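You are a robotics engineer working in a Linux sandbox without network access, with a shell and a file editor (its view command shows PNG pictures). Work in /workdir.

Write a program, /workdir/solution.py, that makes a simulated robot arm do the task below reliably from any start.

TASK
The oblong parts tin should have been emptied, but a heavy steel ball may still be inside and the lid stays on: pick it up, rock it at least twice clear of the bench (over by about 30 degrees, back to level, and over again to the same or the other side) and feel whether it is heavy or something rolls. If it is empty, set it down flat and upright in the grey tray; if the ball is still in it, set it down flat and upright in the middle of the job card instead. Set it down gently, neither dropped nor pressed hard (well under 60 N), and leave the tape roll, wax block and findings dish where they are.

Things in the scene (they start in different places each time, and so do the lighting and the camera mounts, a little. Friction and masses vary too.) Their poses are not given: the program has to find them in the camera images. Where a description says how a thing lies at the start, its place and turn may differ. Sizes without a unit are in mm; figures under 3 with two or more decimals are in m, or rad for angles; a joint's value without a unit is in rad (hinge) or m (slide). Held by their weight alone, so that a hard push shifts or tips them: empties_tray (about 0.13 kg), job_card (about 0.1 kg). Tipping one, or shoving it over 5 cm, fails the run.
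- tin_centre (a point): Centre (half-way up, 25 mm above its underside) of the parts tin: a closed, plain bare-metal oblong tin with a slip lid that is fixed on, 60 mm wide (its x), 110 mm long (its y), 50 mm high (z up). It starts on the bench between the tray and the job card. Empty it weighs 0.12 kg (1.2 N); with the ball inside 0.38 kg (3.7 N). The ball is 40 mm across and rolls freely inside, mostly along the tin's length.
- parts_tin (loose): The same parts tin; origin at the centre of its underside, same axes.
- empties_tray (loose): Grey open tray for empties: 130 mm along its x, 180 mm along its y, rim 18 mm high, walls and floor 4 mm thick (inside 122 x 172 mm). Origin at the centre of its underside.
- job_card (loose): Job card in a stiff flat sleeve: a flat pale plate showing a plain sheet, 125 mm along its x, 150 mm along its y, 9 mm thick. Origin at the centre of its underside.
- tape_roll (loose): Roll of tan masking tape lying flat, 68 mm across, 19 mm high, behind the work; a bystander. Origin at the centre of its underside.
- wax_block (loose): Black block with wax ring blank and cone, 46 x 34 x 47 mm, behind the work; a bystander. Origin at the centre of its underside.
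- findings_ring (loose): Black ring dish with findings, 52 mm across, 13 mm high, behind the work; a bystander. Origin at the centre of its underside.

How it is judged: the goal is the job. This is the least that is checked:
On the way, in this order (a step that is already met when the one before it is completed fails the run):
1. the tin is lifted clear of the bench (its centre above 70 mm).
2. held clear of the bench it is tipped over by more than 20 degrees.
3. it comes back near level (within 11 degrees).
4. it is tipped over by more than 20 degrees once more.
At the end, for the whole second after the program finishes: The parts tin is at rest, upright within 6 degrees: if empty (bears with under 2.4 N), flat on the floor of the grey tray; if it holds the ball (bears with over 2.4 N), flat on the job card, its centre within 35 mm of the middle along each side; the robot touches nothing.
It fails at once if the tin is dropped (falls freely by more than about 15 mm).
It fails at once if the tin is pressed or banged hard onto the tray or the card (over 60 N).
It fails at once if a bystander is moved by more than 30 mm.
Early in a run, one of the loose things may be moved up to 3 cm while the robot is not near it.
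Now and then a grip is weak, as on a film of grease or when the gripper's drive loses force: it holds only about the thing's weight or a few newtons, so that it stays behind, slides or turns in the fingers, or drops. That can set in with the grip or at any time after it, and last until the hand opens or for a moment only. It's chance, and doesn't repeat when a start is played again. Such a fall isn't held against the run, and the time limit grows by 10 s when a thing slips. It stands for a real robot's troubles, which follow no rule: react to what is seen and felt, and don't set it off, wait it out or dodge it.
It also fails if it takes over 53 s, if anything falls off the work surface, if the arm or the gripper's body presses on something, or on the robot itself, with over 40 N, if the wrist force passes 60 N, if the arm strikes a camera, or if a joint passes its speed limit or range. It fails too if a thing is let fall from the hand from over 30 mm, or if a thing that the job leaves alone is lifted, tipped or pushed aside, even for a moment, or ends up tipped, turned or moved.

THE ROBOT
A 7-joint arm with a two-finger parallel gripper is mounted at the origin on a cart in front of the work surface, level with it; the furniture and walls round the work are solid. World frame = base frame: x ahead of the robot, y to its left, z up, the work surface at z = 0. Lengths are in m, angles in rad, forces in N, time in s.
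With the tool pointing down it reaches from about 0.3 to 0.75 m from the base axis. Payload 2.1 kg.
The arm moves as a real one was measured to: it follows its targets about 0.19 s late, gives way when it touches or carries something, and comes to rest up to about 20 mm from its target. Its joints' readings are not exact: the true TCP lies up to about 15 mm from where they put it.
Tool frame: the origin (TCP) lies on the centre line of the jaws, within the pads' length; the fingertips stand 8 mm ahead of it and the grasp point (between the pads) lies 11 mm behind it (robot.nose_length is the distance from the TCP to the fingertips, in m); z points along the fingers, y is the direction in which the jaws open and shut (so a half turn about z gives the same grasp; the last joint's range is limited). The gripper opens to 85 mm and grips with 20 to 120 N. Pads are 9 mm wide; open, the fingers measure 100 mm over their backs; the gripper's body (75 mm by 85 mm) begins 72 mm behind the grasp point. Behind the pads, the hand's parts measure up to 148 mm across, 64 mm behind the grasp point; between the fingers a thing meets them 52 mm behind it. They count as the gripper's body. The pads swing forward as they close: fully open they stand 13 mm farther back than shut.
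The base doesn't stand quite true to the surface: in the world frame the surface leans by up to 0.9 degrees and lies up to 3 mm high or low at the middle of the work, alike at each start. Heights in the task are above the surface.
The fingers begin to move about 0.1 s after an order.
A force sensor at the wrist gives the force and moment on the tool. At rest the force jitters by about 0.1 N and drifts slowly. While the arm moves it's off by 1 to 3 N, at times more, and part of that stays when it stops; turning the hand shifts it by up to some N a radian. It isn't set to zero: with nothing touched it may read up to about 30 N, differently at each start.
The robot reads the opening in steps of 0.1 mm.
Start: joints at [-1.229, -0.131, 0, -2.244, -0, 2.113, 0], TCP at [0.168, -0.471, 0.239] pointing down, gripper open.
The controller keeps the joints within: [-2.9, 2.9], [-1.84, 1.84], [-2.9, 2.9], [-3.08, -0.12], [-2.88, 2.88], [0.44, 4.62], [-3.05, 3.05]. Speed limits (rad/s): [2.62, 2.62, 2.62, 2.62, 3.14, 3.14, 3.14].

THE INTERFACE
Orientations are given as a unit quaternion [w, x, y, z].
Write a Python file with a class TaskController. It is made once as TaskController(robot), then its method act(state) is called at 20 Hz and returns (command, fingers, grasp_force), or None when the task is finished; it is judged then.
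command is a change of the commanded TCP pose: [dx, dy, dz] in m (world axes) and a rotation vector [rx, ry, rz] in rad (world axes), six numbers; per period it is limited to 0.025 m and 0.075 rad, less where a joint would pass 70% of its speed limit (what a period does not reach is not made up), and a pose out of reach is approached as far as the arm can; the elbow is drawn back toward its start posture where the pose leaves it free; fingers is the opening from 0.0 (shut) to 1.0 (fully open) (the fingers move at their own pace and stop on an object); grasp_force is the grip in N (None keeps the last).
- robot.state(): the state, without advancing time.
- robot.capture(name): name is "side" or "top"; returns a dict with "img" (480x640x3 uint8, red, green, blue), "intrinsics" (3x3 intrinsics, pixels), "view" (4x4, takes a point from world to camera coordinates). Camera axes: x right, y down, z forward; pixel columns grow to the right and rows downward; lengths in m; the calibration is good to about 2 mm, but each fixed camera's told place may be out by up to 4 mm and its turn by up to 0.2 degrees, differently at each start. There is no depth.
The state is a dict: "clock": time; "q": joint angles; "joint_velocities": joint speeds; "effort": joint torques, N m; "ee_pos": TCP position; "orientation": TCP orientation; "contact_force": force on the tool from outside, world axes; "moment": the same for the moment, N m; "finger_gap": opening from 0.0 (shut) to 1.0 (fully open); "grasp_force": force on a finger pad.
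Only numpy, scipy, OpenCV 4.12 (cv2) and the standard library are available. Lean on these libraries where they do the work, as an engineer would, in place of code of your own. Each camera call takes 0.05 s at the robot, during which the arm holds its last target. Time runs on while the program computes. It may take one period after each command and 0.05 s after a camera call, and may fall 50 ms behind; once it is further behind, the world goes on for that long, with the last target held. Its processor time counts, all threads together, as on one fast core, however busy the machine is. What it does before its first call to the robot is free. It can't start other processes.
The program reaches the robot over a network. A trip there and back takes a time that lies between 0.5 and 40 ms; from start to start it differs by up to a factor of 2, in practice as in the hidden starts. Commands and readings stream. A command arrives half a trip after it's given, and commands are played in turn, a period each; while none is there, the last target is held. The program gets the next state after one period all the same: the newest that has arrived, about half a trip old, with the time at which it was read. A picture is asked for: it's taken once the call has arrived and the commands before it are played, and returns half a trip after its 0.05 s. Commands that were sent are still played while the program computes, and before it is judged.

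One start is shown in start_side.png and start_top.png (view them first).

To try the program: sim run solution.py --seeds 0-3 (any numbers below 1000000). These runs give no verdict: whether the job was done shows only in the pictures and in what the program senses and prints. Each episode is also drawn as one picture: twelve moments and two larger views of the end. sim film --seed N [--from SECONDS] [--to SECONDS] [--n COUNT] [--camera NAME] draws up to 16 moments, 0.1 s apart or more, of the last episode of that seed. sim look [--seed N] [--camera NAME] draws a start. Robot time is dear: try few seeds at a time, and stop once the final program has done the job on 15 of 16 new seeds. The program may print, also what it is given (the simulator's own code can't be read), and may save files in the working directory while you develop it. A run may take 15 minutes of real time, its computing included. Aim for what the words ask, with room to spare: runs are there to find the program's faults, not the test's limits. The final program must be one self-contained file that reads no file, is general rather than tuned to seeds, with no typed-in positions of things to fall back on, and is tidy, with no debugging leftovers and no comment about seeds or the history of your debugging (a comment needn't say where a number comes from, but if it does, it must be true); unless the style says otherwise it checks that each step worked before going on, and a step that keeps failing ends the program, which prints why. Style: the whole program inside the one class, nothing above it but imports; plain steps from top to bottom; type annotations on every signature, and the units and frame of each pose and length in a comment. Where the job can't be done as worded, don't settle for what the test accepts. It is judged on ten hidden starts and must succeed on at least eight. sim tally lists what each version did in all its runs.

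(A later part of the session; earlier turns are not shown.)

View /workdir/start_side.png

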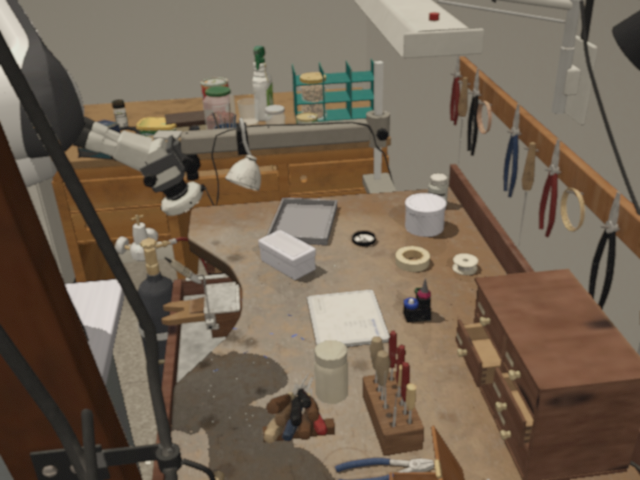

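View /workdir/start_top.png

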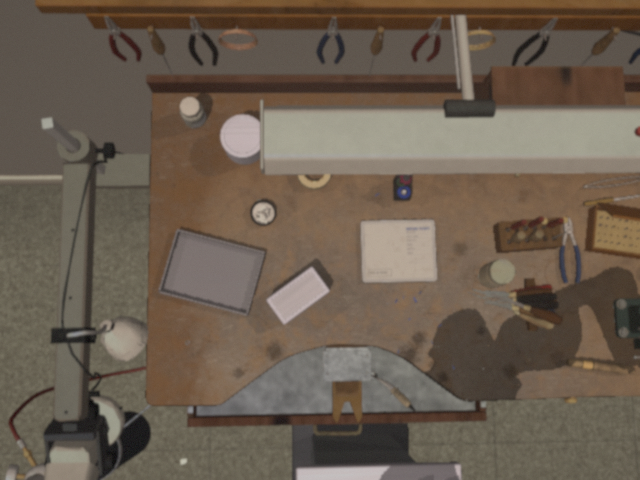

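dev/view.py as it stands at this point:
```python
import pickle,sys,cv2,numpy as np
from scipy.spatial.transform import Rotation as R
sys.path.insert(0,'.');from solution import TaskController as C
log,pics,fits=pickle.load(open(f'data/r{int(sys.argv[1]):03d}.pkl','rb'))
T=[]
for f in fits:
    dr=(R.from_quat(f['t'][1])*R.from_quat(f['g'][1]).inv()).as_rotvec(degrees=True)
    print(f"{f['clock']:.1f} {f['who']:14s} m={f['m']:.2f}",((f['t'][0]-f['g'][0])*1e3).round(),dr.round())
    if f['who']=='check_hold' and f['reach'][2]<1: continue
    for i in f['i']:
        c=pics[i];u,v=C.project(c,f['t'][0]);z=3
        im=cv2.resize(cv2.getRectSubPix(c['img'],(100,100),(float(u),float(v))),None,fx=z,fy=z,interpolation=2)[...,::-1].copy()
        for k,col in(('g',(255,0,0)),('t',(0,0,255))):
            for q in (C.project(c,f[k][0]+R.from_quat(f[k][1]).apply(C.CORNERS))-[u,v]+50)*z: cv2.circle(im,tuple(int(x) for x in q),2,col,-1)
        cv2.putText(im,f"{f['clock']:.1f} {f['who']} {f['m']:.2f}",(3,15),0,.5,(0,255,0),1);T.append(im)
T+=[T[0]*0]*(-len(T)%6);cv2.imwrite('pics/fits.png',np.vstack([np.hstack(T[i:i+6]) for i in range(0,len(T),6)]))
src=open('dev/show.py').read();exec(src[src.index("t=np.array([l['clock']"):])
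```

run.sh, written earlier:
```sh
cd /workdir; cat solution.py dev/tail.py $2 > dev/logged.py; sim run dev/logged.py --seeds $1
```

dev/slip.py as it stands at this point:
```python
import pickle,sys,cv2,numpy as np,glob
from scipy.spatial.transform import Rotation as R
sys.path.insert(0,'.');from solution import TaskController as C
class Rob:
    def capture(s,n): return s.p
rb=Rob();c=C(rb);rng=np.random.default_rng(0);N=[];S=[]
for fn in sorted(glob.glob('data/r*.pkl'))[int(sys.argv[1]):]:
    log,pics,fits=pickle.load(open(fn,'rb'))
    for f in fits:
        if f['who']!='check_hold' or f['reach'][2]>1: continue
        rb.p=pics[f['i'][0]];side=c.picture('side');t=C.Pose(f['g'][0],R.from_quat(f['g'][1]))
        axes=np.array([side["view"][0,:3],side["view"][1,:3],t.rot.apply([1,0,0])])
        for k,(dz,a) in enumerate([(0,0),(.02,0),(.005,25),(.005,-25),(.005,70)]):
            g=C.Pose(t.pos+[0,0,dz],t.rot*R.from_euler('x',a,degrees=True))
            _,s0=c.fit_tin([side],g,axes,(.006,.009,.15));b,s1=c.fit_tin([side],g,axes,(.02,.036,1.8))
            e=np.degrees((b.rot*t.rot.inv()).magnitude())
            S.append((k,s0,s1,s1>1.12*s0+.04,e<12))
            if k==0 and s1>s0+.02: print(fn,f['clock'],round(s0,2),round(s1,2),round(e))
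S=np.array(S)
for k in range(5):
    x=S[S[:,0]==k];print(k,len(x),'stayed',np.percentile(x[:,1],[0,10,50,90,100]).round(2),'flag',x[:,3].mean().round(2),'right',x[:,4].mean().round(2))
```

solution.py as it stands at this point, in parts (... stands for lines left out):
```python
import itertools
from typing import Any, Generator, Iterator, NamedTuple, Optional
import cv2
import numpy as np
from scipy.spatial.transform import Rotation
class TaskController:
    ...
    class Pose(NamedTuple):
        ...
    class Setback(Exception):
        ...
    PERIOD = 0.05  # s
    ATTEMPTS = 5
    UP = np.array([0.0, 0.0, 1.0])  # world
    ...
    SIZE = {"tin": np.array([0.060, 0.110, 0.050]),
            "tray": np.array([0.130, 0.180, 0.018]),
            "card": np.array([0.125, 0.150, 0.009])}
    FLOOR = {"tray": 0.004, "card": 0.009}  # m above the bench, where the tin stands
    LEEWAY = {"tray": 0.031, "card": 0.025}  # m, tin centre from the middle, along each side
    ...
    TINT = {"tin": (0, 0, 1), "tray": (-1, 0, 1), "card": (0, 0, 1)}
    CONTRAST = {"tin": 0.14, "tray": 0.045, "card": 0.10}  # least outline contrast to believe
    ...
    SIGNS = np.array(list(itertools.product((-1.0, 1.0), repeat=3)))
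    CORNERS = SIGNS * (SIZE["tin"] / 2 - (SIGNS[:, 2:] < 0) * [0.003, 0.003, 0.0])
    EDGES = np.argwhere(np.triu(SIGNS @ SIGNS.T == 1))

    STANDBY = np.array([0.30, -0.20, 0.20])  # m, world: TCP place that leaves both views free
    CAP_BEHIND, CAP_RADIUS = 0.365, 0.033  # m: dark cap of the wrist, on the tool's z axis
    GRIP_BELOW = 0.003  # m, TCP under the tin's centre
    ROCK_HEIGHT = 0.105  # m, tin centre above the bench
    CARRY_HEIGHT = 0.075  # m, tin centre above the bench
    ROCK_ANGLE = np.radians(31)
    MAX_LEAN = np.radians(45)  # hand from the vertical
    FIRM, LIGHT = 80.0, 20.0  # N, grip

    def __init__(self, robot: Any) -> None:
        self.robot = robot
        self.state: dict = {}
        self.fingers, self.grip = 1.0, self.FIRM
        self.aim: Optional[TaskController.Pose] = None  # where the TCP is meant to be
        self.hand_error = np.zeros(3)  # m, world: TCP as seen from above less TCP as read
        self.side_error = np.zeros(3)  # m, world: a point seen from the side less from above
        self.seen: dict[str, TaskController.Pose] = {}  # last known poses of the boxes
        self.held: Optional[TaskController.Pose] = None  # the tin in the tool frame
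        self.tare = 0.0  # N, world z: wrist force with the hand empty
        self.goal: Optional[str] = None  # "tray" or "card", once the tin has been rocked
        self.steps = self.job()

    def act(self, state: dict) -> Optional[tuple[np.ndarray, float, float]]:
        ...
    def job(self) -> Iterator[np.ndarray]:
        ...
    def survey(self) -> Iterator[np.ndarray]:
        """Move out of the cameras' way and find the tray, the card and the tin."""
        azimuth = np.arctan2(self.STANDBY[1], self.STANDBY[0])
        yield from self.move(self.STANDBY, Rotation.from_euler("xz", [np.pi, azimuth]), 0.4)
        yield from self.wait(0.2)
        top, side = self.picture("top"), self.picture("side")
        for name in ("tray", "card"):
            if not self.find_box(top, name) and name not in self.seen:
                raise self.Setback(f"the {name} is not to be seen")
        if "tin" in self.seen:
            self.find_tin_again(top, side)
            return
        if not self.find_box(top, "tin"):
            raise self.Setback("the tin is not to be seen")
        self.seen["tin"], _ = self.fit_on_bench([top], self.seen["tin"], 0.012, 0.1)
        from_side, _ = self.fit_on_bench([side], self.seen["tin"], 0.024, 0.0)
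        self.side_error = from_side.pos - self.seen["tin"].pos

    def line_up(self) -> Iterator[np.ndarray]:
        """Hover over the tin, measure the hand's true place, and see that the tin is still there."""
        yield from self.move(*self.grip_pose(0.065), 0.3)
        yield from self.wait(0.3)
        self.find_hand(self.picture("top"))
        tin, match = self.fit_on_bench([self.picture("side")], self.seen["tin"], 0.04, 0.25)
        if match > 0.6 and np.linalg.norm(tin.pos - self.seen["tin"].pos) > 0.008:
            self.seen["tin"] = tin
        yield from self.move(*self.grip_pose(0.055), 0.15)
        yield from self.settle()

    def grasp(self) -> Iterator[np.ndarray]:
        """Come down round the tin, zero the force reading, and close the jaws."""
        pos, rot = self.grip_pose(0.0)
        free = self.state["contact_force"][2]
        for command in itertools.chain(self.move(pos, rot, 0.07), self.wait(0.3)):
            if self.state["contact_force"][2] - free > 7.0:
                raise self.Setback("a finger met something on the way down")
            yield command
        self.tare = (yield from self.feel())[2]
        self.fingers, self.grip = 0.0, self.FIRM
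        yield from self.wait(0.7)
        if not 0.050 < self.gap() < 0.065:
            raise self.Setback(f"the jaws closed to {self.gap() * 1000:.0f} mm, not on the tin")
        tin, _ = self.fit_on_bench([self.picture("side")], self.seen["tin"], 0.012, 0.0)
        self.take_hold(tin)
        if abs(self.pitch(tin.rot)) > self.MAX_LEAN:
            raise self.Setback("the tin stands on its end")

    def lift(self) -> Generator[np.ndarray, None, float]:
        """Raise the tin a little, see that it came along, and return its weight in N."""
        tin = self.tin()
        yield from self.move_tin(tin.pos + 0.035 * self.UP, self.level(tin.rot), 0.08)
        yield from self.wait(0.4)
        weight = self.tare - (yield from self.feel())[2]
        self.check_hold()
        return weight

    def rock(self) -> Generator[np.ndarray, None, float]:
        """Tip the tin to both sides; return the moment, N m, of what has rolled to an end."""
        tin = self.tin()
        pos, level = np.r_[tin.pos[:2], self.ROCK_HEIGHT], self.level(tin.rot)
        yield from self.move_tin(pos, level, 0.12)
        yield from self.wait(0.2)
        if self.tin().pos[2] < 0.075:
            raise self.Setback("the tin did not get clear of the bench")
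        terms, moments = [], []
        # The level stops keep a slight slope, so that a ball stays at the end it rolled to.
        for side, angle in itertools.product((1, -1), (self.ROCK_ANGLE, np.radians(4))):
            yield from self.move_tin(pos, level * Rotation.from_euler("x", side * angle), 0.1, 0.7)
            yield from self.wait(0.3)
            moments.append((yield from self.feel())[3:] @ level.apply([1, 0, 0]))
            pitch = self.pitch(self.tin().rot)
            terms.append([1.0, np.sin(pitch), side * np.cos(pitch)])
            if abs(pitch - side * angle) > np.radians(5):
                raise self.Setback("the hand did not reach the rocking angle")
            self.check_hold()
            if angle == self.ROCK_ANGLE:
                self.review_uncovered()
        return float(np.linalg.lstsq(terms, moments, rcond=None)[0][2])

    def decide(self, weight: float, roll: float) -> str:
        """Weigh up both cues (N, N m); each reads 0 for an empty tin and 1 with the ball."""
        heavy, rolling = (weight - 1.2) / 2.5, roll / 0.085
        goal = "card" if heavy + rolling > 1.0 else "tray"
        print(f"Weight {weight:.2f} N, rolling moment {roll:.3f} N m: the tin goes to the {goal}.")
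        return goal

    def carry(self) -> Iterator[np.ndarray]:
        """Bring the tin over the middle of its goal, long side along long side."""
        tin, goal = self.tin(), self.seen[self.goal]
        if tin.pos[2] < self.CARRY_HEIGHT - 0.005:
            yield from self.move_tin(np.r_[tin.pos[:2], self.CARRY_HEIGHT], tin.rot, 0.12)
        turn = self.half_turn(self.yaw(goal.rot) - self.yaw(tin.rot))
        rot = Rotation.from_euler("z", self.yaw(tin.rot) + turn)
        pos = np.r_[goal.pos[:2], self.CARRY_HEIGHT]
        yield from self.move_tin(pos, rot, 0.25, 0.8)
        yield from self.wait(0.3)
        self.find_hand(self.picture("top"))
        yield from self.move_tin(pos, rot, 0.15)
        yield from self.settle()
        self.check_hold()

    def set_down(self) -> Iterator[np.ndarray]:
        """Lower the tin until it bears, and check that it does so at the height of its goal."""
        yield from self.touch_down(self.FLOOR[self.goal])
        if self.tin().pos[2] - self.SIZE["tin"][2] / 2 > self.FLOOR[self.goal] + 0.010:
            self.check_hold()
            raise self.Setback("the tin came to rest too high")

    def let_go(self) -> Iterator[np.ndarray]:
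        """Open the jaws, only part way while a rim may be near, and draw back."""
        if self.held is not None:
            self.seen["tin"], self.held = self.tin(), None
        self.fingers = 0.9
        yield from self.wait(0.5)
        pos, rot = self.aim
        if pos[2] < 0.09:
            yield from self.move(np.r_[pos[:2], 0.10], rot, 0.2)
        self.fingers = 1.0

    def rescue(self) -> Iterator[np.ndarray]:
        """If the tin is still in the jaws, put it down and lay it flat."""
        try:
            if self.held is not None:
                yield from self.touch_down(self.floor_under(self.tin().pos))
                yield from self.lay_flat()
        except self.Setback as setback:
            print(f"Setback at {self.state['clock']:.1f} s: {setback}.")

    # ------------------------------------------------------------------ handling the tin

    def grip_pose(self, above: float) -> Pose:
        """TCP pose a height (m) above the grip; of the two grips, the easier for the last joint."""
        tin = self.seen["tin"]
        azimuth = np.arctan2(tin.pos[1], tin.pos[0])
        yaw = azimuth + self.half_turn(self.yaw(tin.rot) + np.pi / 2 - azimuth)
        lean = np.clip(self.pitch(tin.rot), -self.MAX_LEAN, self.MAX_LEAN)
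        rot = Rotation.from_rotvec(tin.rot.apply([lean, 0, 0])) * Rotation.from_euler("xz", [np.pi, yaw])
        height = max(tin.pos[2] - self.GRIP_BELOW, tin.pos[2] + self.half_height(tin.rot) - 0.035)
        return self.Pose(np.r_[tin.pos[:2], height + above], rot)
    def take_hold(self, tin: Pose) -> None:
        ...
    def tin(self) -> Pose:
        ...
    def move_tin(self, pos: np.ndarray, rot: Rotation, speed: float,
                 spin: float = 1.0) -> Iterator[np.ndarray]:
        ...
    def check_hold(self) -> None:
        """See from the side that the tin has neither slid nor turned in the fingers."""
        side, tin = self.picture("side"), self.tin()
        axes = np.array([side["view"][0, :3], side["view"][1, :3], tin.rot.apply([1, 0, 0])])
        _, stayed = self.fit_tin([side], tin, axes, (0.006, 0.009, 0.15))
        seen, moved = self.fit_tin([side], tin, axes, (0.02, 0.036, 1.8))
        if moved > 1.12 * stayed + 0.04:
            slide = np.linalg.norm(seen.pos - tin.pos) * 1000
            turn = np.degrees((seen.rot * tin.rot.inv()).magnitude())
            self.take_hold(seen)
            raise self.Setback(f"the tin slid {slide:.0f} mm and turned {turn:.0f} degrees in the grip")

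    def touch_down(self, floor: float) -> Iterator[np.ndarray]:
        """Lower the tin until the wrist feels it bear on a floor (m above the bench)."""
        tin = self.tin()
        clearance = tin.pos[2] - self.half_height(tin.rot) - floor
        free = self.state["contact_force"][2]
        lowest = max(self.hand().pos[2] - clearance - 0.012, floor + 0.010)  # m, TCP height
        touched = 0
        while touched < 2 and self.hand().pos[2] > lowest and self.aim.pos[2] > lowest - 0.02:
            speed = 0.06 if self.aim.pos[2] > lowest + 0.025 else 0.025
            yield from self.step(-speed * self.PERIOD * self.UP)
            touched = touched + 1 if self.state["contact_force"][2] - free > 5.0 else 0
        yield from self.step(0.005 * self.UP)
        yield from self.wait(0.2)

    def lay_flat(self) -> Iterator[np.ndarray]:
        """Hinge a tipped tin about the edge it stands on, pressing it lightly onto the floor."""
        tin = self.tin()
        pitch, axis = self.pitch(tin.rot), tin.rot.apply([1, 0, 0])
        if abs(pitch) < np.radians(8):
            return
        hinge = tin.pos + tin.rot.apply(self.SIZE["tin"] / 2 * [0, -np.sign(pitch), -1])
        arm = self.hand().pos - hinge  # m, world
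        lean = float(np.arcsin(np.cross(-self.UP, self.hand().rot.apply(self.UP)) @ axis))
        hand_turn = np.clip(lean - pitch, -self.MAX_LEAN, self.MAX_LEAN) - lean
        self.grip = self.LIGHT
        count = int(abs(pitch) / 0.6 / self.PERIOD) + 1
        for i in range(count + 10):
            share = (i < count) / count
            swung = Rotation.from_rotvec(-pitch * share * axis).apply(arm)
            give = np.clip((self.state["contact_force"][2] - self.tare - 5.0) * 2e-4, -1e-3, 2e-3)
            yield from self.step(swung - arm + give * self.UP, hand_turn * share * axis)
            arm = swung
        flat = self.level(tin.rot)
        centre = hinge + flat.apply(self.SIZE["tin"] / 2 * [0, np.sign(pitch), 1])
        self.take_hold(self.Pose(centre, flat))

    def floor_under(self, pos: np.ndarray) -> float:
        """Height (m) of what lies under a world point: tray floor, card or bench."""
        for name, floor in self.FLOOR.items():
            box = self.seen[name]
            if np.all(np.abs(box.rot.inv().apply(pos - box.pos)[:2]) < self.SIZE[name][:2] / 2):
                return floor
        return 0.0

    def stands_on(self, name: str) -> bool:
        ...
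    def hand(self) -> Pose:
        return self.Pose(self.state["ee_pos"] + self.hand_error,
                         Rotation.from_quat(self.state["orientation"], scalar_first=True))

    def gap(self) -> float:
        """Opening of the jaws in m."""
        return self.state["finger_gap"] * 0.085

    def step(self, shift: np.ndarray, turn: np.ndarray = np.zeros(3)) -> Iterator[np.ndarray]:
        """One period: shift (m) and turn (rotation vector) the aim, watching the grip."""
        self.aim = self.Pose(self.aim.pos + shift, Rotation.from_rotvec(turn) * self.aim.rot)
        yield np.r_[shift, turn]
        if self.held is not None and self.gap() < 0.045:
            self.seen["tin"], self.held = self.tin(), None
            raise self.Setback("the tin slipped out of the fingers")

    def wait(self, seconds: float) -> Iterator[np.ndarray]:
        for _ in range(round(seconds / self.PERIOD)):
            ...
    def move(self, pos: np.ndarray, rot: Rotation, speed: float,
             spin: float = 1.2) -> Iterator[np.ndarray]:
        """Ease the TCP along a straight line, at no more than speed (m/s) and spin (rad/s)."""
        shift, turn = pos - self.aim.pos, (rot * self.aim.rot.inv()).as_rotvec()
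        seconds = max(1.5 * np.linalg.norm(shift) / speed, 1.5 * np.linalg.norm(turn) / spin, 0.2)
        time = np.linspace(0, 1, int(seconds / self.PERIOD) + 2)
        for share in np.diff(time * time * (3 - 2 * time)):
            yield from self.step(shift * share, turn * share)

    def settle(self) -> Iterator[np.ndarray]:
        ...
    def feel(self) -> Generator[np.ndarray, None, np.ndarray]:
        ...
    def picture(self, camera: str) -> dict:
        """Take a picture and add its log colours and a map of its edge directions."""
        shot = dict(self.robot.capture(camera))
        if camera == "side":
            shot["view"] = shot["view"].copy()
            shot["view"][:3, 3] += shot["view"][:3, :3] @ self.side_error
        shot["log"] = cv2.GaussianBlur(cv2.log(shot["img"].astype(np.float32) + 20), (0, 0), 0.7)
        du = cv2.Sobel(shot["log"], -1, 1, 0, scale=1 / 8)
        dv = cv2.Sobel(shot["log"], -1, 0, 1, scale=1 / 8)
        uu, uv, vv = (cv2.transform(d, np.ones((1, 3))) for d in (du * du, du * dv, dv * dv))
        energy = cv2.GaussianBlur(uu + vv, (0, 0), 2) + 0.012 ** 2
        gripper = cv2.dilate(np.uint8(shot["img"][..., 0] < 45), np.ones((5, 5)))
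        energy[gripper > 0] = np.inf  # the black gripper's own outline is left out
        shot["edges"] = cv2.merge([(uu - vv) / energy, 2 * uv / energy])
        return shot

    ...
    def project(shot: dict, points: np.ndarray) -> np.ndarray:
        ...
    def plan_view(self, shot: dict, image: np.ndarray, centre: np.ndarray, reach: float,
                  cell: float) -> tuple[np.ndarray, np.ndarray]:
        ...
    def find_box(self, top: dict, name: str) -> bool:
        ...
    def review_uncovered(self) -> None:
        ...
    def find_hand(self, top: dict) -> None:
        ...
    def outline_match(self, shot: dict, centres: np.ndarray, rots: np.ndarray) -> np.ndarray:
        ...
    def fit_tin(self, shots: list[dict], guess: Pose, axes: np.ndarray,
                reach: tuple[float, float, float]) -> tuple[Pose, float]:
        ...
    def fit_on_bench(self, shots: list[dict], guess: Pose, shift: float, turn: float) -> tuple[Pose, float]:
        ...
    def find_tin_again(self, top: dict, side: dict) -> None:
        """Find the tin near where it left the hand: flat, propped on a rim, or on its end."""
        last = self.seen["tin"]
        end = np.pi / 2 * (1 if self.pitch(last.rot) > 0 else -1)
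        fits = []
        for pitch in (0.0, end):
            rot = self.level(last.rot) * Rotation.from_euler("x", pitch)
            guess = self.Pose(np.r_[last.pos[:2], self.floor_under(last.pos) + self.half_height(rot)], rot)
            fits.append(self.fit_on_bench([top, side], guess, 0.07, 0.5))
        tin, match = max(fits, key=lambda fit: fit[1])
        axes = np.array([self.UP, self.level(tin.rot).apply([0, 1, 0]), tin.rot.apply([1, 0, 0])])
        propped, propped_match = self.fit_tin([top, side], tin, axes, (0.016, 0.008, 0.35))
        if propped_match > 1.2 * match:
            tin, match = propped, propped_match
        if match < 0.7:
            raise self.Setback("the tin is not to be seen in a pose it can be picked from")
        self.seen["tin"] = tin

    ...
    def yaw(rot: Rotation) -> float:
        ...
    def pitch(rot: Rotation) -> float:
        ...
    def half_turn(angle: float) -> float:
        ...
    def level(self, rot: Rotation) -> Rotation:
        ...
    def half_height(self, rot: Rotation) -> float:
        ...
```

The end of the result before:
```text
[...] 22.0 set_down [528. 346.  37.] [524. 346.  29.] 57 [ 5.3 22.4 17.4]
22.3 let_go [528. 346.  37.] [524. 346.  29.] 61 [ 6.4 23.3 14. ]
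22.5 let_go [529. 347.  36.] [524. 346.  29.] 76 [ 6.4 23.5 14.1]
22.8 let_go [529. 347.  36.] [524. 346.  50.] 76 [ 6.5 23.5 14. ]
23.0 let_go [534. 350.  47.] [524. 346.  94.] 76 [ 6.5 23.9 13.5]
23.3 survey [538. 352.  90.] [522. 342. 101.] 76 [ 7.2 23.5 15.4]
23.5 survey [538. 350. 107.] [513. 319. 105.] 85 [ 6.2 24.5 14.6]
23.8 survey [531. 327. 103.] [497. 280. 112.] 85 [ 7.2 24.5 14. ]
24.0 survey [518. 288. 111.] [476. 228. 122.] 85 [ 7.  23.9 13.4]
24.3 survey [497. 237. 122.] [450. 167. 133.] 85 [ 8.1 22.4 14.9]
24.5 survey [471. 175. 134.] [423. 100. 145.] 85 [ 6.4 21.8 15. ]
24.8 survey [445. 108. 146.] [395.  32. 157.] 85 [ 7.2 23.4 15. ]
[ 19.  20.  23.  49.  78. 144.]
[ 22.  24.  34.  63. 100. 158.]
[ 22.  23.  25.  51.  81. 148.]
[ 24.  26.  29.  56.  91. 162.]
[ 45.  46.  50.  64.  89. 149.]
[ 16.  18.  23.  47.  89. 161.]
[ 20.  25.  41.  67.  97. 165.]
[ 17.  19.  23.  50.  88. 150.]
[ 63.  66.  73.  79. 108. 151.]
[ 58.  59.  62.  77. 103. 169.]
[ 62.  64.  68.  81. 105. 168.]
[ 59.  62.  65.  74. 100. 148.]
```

```bash
cd /workdir; python - <<'E'
s=open('solution.py').read()
def rep(a,b):
    global s
    assert s.count(a)==1,a
    s=s.replace(a,b)
def body(start,end,new):
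    global s
    i=s.index(start);j=s.index(end,i);s=s[:i]+new+s[j:]
rep("""    ROCK_HEIGHT = 0.105  # m, tin centre above the bench
    CARRY_HEIGHT = 0.075  # m, tin centre above the bench
""","""    HOLD_HEIGHT = 0.105  # m, tin centre above the bench; keeps the wrist under the lamp
""")
rep("np.radians(45)  # hand","np.radians(50)  # hand")
rep("""        self.goal: Optional""","""        self.last_tip = 0  # sign of the tin's last pitch: a ball lies at the end that was low
        self.goal: Optional""")
rep("""        pos, rot = self.grip_pose(0.0)
        free = self.state["contact_force"][2]
        for command in itertools.chain(self.move(pos, rot, 0.07), self.wait(0.3)):
""","""        free = self.state["contact_force"][2]
        for command in self.plumb(self.grip_pose(0.0).pos[2], 0.07):
""")
body("    def rock(","    def set_down(",'''    def rock(self) -> Generator[np.ndarray, None, float]:
        """Tip the tin to both sides; return the moment, N m, of what has rolled to an end."""
        tin = self.tin()
        pos, level = np.r_[tin.pos[:2], self.HOLD_HEIGHT], self.level(tin.rot)
        terms, moments = [], []
        # The level stops keep a slight slope, so that a ball stays at the end it rolled to.
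        for side, angle in itertools.product((1, -1), (self.ROCK_ANGLE, np.radians(4))):
            self.last_tip = side
            yield from self.move_tin(pos, level * Rotation.from_euler("x", side * angle), 0.1, 0.7)
            yield from self.wait(0.3)
            moments.append((yield from self.feel())[3:] @ level.apply([1, 0, 0]))
            pitch = self.pitch(self.tin().rot)
            terms.append([1.0, np.sin(pitch), side * np.cos(pitch)])  # offset, hand's weight, ball
            if abs(pitch - side * angle) > np.radians(6):
                raise self.Setback("the hand did not reach the rocking angle")
            if angle == self.ROCK_ANGLE:
                self.review_uncovered()
            else:
                self.check_hold()
        return float(np.linalg.lstsq(terms, moments, rcond=None)[0][2])

    def decide(self, weight: float, roll: float) -> str:
        """Weigh up both cues (N, N m); each reads 0 for an empty tin and 1 with the ball."""
        ball = ((weight - 1.2) / 2.5 + roll / 0.075) / 2
        print(f"The tin weighs {weight:.2f} N; rolling moment {roll:.3f} N m.")
        if abs(ball - 0.5) < 0.1:
            raise self.Setback("weight and rolling moment leave it open whether the ball is inside")
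        return "card" if ball > 0.5 else "tray"

    def carry(self) -> Iterator[np.ndarray]:
        """Bring the tin over the middle of its goal, long side along long side."""
        tin, goal = self.tin(), self.seen[self.goal]
        turn = self.half_turn(self.yaw(goal.rot) - self.yaw(tin.rot))
        pos = np.r_[goal.pos[:2], self.HOLD_HEIGHT]
        rot = Rotation.from_euler("z", self.yaw(tin.rot) + turn)
        yield from self.move_tin(pos, rot, 0.25, 0.8)
        yield from self.wait(0.3)
        self.find_hand(self.picture("top"))
        yield from self.move_tin(pos, rot, 0.15)
        yield from self.settle()
        self.check_hold()

''')
rep('''"""Raise the tin a little, see that it came along, and return its weight in N."""''','''"""Raise the tin a little, see that it came along, raise it clear; return its weight in N."""''')
rep("""        self.check_hold()
        return weight
""","""        self.check_hold()
        yield from self.move_tin(np.r_[tin.pos[:2], self.HOLD_HEIGHT], self.level(tin.rot), 0.12)
        yield from self.wait(0.3)
        if self.tin().pos[2] < 0.075:
            raise self.Setback("the tin did not get clear of the bench")
        return weight
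""")
body("    def let_go(","    # ------------------------------------------------------------------ handling",'''    def let_go(self) -> Iterator[np.ndarray]:
        """Open the jaws and draw the fingers up clear of the tin."""
        if self.held is not None:
            self.seen["tin"], self.held = self.tin(), None
        self.fingers = 1.0
        yield from self.wait(0.5)
        if self.aim.pos[2] < self.HOLD_HEIGHT + 0.015:
            yield from self.plumb(self.HOLD_HEIGHT + 0.015, 0.2)

    def rescue(self) -> Iterator[np.ndarray]:
        """If the tin is still in the jaws, put it down flat under the place where it hangs."""
        if self.held is None:
            return
        try:
            tin = self.tin()
            floor = self.floor_under(tin.pos)
            if tin.pos[2] - self.half_height(tin.rot) > 0.025:
                yield from self.move_tin(np.r_[(2 * tin.pos - self.laid_flat(tin).pos)[:2], tin.pos[2]],
                                         tin.rot, 0.15)
                yield from self.wait(0.3)
            yield from self.touch_down(floor)
            yield from self.lay_flat()
        except self.Setback as setback:
            print(f"Setback at {self.state['clock']:.1f} s: {setback}.")

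''')
rep("""        seen, moved = self.fit_tin([side], tin, axes, (0.02, 0.036, 1.8))
""","""        # A box looks the same upside down, so the search leans the way a ball would turn it.
        swung = self.Pose(tin.pos, tin.rot * Rotation.from_euler("x", 0.6 * self.last_tip))
        seen, moved = self.fit_tin([side], swung, axes, (0.02, 0.036, np.pi / 2))
""")
rep("""            speed = 0.06 if self.aim.pos[2] > lowest + 0.025 else 0.025
            yield from self.step(-speed * self.PERIOD * self.UP)
""","""            speed = 0.07 if self.aim.pos[2] > lowest + 0.025 else 0.025
            yield from self.step(-speed * self.PERIOD * self.UP, steer=True)
""")
body("    def lay_flat(","    def floor_under(",'''    def lay_flat(self) -> Iterator[np.ndarray]:
        """Hinge a tipped tin about the edge it stands on, pressing it lightly onto the floor."""
        tin = self.tin()
        pitch, axis = self.pitch(tin.rot), tin.rot.apply([1, 0, 0])
        if abs(pitch) < np.radians(8):
            return
        arm = self.hand().pos - self.low_edge(tin)  # m, world
        lean = np.arcsin(np.cross(-self.UP, self.hand().rot.apply(self.UP)) @ axis)
        hand_turn = np.clip(lean - pitch, -self.MAX_LEAN, self.MAX_LEAN) - lean
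        self.fingers, self.grip = self.state["finger_gap"], self.LIGHT  # lets the tin swivel
        count = int(abs(pitch) / 0.6 / self.PERIOD) + 1
        for share in [1 / count] * count + [0.0] * 12:
            swung = Rotation.from_rotvec(-pitch * share * axis).apply(arm)
            give = np.clip((self.state["contact_force"][2] - self.tare - 5.0) * 2e-4, -1e-3, 2e-3)
            yield from self.step(swung - arm + give * self.UP, hand_turn * share * axis)
            arm = swung
        self.take_hold(self.laid_flat(tin))

''')
rep('''    def step(self, shift: np.ndarray, turn: np.ndarray = np.zeros(3)) -> Iterator[np.ndarray]:
        """One period: shift (m) and turn (rotation vector) the aim, watching the grip."""
        self.aim = self.Pose(self.aim.pos + shift, Rotation.from_rotvec(turn) * self.aim.rot)
        yield np.r_[shift, turn]
''','''    def step(self, shift: np.ndarray, turn: np.ndarray = np.zeros(3),
             steer: bool = False) -> Iterator[np.ndarray]:
        """One period: shift (m) and turn (rotation vector) the aim, watching the grip.

        With steer, the arm's sideways drift from the aim is worked off as well.
        """
        self.aim = self.Pose(self.aim.pos + shift, Rotation.from_rotvec(turn) * self.aim.rot)
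        drift = (self.hand().pos - self.aim.pos) * [1, 1, 0]
        yield np.r_[shift - 0.1 * steer * drift, turn]
''')
rep("""             spin: float = 1.2) -> Iterator""","""             spin: float = 1.2, steer: bool = False) -> Iterator""")
rep("""            yield from self.step(shift * share, turn * share)
""",'''            yield from self.step(shift * share, turn * share, steer)

    def plumb(self, height: float, speed: float) -> Iterator[np.ndarray]:
        """Move the TCP straight up or down to a height (m), at no more than speed (m/s)."""
        yield from self.move(np.r_[self.aim.pos[:2], height], self.aim.rot, speed, steer=True)
        yield from self.wait(0.25)
''')
rep("""        gripper = cv2.dilate(np.uint8(shot["img"][..., 0] < 45), np.ones((5, 5)))
""","""        red = shot["img"][..., 0]
        gripper = cv2.dilate(np.uint8(red < np.percentile(red[::4, ::4], 1) + 22), np.ones((5, 5)))
""")
rep("""        end = np.pi / 2 * (1 if self.pitch(last.rot) > 0 else -1)
""","""        end = np.copysign(np.pi / 2, self.pitch(last.rot) + 0.3 * self.last_tip)
""")
rep("if abs(self.pitch(tin.rot)) > self.MAX_LEAN:","if abs(self.pitch(tin.rot)) > np.pi / 4:")
s+='''
    def low_edge(self, tin: Pose) -> np.ndarray:
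        """Middle (m, world) of the edge of its underside on which a tipped tin stands."""
        return tin.pos - tin.rot.apply(self.SIZE["tin"] / 2 * [0, np.sign(self.pitch(tin.rot)), 1])

    def laid_flat(self, tin: Pose) -> Pose:
        """Pose of a tipped tin once it is hinged down about its low edge."""
        flat = self.level(tin.rot)
        centre = flat.apply(self.SIZE["tin"] / 2 * [0, np.sign(self.pitch(tin.rot)), 1])
        return self.Pose(self.low_edge(tin) + centre, flat)
'''
open('solution.py','w').write(s)
E
sed -i "s/        rb.p=pics\[f\['i'\]\[0\]\];side=c.picture('side');t=C.Pose(f\['g'\]\[0\],R.from_quat(f\['g'\]\[1\]))/&\n        if abs(C.pitch(t.rot))>.3: continue/" dev/slip.py; python dev/slip.py 0
cat > dev/t2.py <<'E'
Logged=TaskController
class TaskController(Logged):
    # test rig: loosens the jaws once, to exercise the recovery
    PH,AFTER,FOR,OPEN=%s
    def act(s,st):
        c=super().act(st)
        if c is None: return c
        if s.phase()==s.PH and not hasattr(s,'t0'): s.t0=st['clock']+s.AFTER
        if hasattr(s,'t0') and s.t0<st['clock']<s.t0+s.FOR:
            if s.fingers>.9: s.t0=-1e3
            else: return c[0],s.OPEN,20.
        return c
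E
sed "s/%s/'rock',1.0,20,0.704/" dev/t2.py > dev/t3.py; bash dev/run.sh 4 dev/t3.py
```

```text
data/r000.pkl 17.7917 0.67 0.7 11
0 49 stayed [0.66 0.74 0.95 1.08 1.13] flag 0.0 right 0.94
1 49 stayed [0.33 0.37 0.56 0.9  1.  ] flag 0.8 right 0.98
2 49 stayed [0.26 0.4  0.56 0.69 0.78] flag 1.0 right 0.96
3 49 stayed [0.17 0.22 0.37 0.67 0.73] flag 1.0 right 0.92
4 49 stayed [0.21 0.29 0.52 0.66 0.94] flag 0.96 right 0.9
seed 4: stopped at 53.00 s: out of time (53.0 s, 0.66 s of it while the program computed)
  peaks (forces smoothed over 0.04 s; joint_speed as a share of its limit): {'wrist_N': 15.15, 'joint_speed': 0.47}
  printed:
    hand_error [-4.  2.  0.] side [  1. -12.   0.]
    Setback at 13.5 s: the tin slid 6 mm and turned 80 degrees in the grip.
    moved tray [-10.  16.   0.] 23.8
    moved card [ 0. 30.  0.] 23.8
    hand_error [-4.  1.  0.] side [  1. -12.   0.]
    Setback at 28.8 s: a finger met something on the way down.
    hand_error [-4.  1.  0.] side [  1. -12.   0.]
    The tin weighs 3.49 N; rolling moment 0.052 N m.
    hand_error [-3.  0.  0.] side [  1. -12.   0.]
seed 4 drawn, picture: /workdir/pics/film_29_4.png
1 run
```

```bash
cd /workdir; python dev/view.py 13 | head -14; sim film --seed 4 --from 11 --to 31 --n 16
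```

View /workdir/pics/fits.png

View /workdir/pics/plot.png

```text
1.4 survey         m=2.00 [0. 1. 0.] [0. 0. 1.]
1.4 survey         m=1.48 [  1. -12.   0.] [0. 0. 0.]
4.3 line_up        m=0.97 [-1. -2.  0.] [0. 0. 2.]
7.5 grasp          m=0.82 [-1. 12.  0.] [0. 0. 0.]
9.0 check_hold     m=0.93 [-1. -3. -4.] [-6.  3. -0.]
9.0 check_hold     m=0.93 [-1. -3. -4.] [-6.  3. -0.]
13.5 check_hold     m=0.22 [ 5. -5. -7.] [ 8. -3.  0.]
13.5 check_hold     m=0.54 [ 5. -2. -2.] [ 42. -17.   1.]
23.8 find_tin_again m=0.72 [12. 60.  0.] [ 0.  0. 29.]
23.8 find_tin_again m=0.35 [18. 31.  0.] [ 0.  0. 29.]
23.8 find_tin_again m=0.73 [ 0. -1.  1.] [-1. -0.  0.]
27.2 line_up        m=1.44 [5. 2. 0.] [0. 0. 9.]
33.4 find_tin_again m=1.56 [8. 1. 0.] [ 0.  0. 11.]
33.4 find_tin_again m=0.58 [ 11. -28.   0.] [ 0.  0. 14.]
picture: /workdir/pics/part_1_4.png
```

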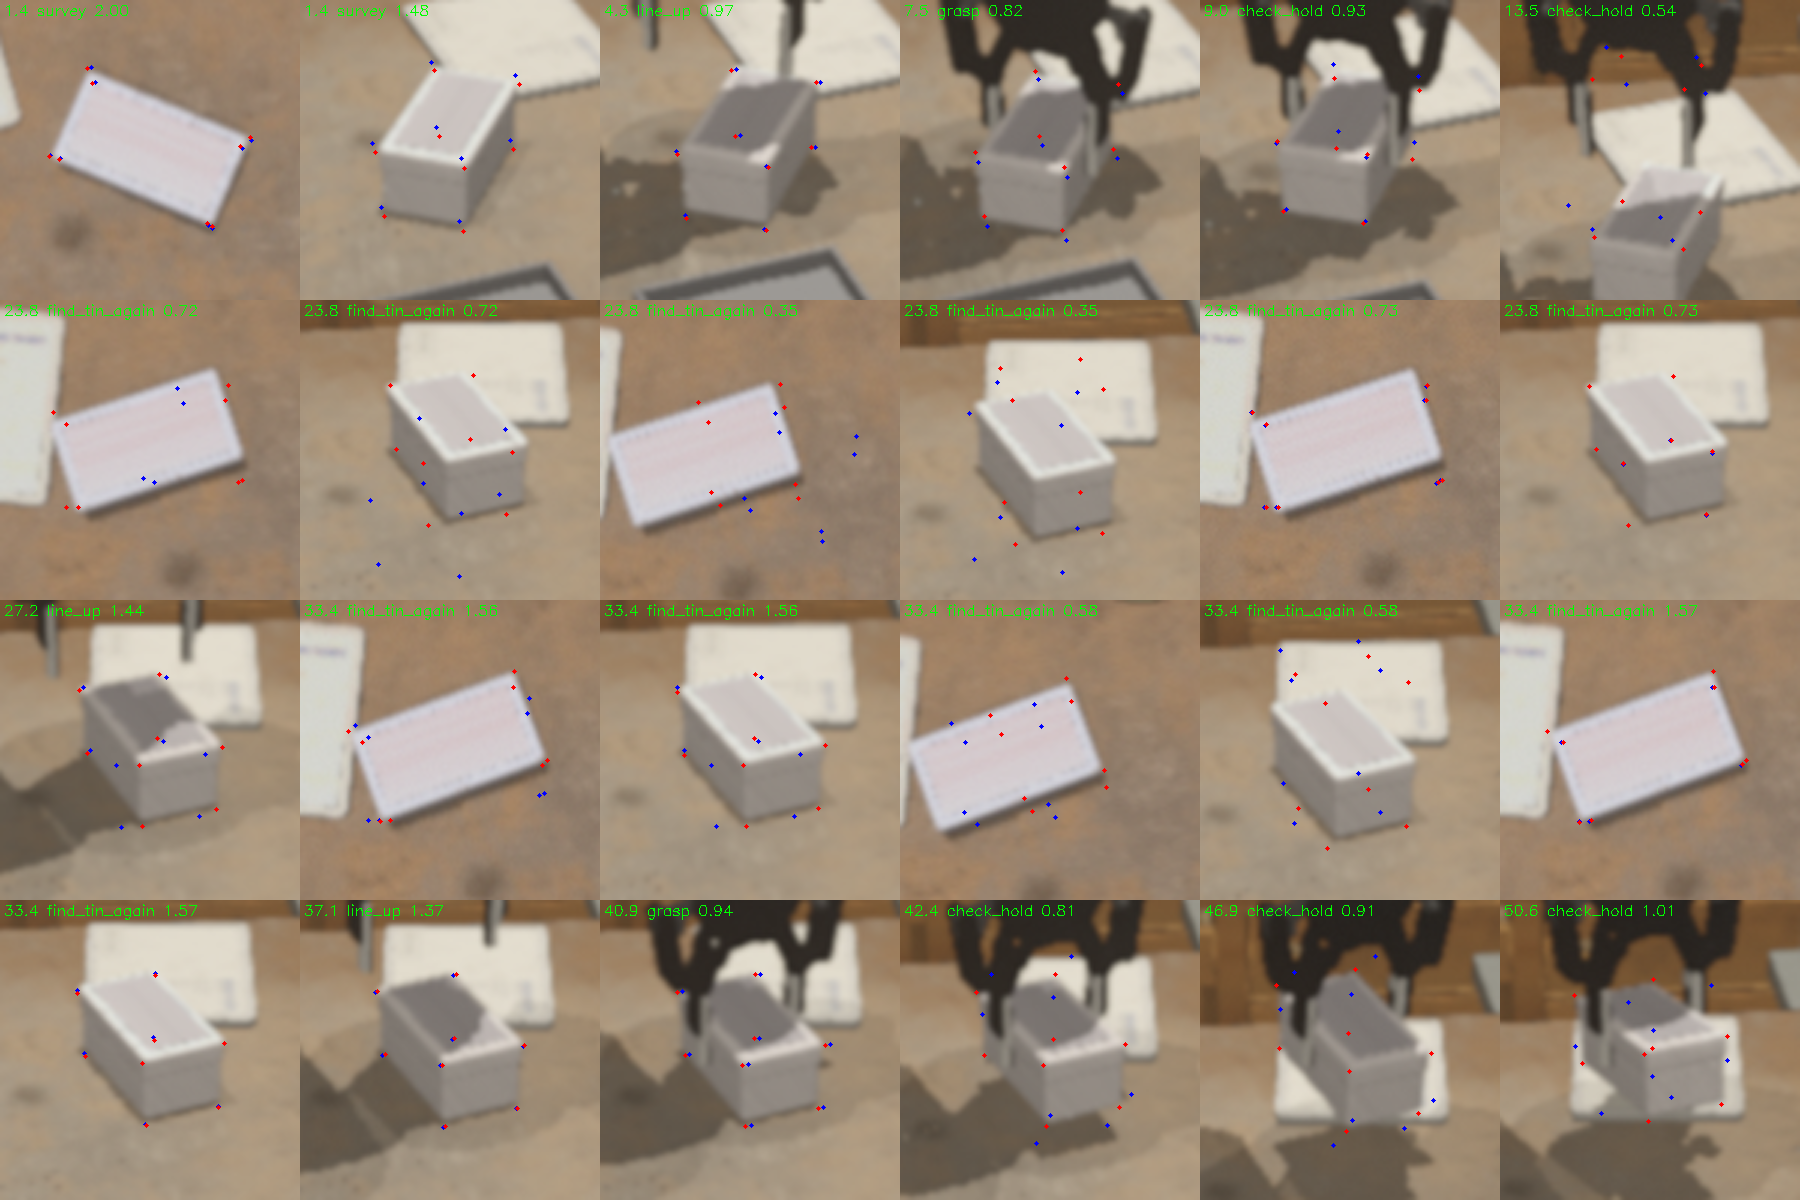

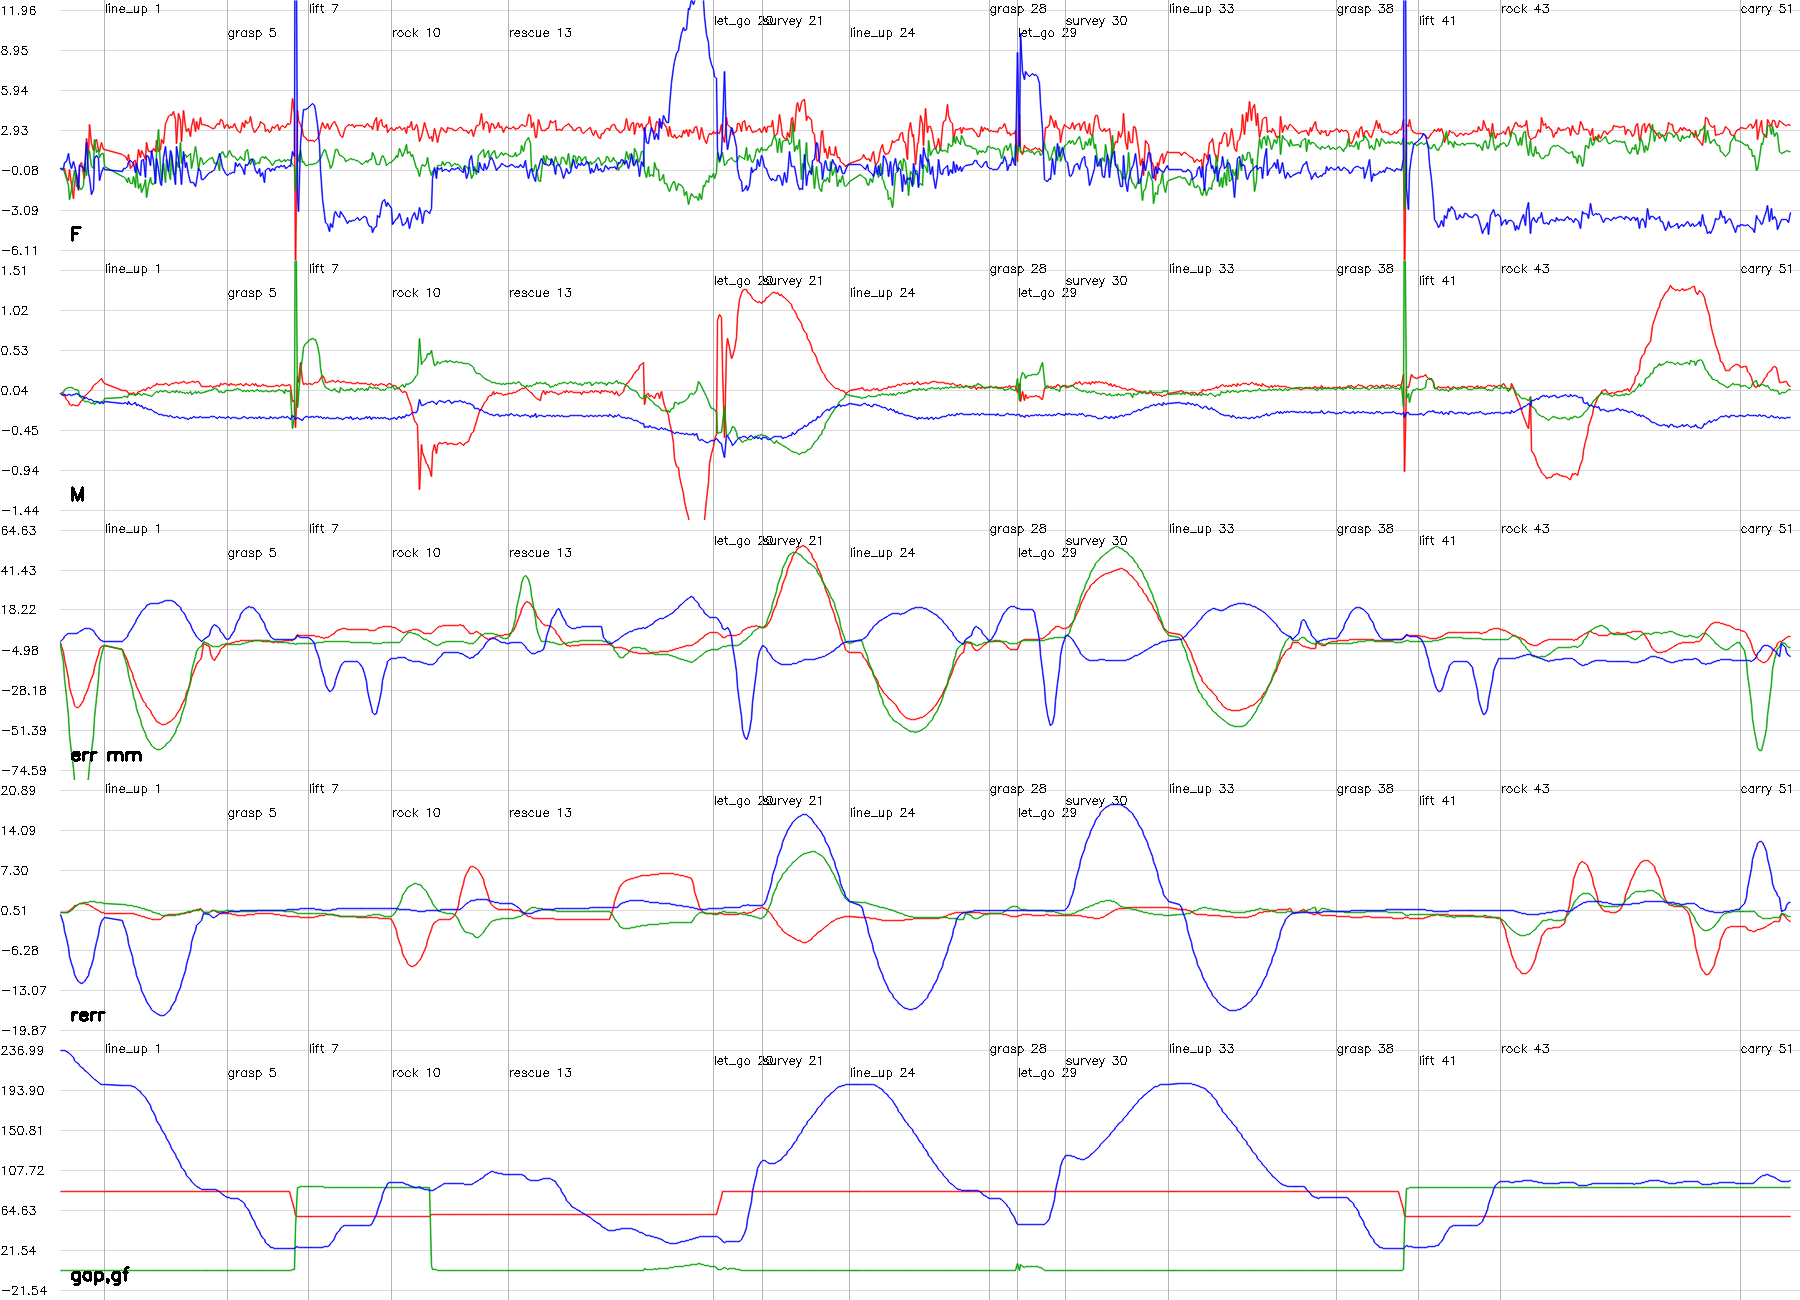

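```bash
cd /workdir; python - <<'E'
s=open('solution.py').read()
def rep(a,b):
    global s
    assert s.count(a)==1,a
    s=s.replace(a,b)
def body(start,end,new):
    global s
    i=s.index(start);j=s.index(end,i);s=s[:i]+new+s[j:]
rep("""        azimuth = np.arctan2(self.STANDBY[1], self.STANDBY[0])
        yield from self.move(self.STANDBY, Rotation.from_euler("xz", [np.pi, azimuth]), 0.4)
""","""        yield from self.move(self.STANDBY, Rotation.from_euler("x", np.pi), 0.4)
""")
rep("spin: float = 1.2, steer","spin: float = 1.4, steer")
rep("""        tin, match = self.fit_on_bench([self.picture("side")], self.seen["tin"], 0.04, 0.25)
        if match > 0.6 and np.linalg.norm(tin.pos - self.seen["tin"].pos) > 0.008:
            self.seen["tin"] = tin
""","""        side = self.picture("side")
        _, stayed = self.fit_on_bench([side], self.seen["tin"], 0.003, 0.0)
        tin, moved = self.fit_on_bench([side], self.seen["tin"], 0.04, 0.3)
        if moved > 1.2 * stayed:
            self.seen["tin"] = tin
""")
rep("""        tin, _ = self.fit_on_bench([self.picture("side")], self.seen["tin"], 0.012, 0.0)
""","""        tin = self.seen["tin"]  # the jaws may have pushed it along its x axis
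        tin, _ = self.fit_tin([self.picture("side")], tin, tin.rot.as_matrix().T, (0.012, 0.0, 0.0))
""")
rep("""        if self.held is not None and self.gap() < 0.045:
""","""        self.unloaded = self.unloaded + 1 if self.state["grasp_force"] < 0.1 else 0
        if self.held is not None and (self.gap() < 0.045 or self.unloaded > 5):
""")
rep("""        self.last_tip = 0 ""","""        self.unloaded = 0  # periods in a row without force on the pads
        self.last_tip = 0 """)
rep("""        for pitch in (0.0, end):
            rot = self.level(last.rot) * Rotation.from_euler("x", pitch)
""","""        for pitch, turn in ((0.0, 0.0), (end, 0.0), (0.0, np.pi / 3), (0.0, -np.pi / 3)):
            rot = Rotation.from_euler("xz", [pitch, self.yaw(last.rot) + turn])
""")
rep("guess, 0.07, 0.5))","guess, 0.08, np.pi / 6))")
rep("if match < 0.7:","if match < 0.85:")
open('solution.py','w').write(s)
E
sed "s/%s/'rock',1.0,20,0.694/" dev/t2.py > dev/t3.py; bash dev/run.sh 4 dev/t3.py;  sed "s/%s/'rock',4.7,0.4,0.75/" dev/t2.py > dev/t3.py; bash dev/run.sh 10 dev/t3.py
```

```text
seed 4: ran (27.85 s, 0.91 s of it while the program computed)
  peaks (forces smoothed over 0.04 s; joint_speed as a share of its limit): {'wrist_N': 10.56, 'joint_speed': 0.46}
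  printed:
    hand_error [-4.  2.  0.] side [  1. -12.   0.]
    moved tray [-10.  16.   0.] 15.7
    The tin weighs 3.84 N; rolling moment 0.073 N m.
    hand_error [-4.  0.  0.] side [  1. -12.   0.]
    Done: the tin stands on the card.
    /workdir/data/r014.pkl
    final off [-1. 10. 30.] 0
seed 4 drawn, picture: /workdir/pics/film_30_4.png
1 run
seed 10: ran (46.35 s, 1.39 s of it while the program computed)
  peaks (forces smoothed over 0.04 s; joint_speed as a share of its limit): {'wrist_N': 11.07, 'joint_speed': 0.49}
  printed:
    hand_error [0. 2. 0.] side [-1.  2.  0.]
    moved card [-14.   9.   0.] 12.1
    Setback at 15.4 s: the tin slipped out of the fingers.
    hand_error [-1.  2.  0.] side [-1.  2.  0.]
    The tin weighs 3.74 N; rolling moment 0.071 N m.
    hand_error [0. 1. 0.] side [-1.  2.  0.]
    Done: the tin stands on the card.
    /workdir/data/r015.pkl
    final off [ 0.  7. 29.] 0
seed 10 drawn, picture: /workdir/pics/film_31_10.png
1 run
```

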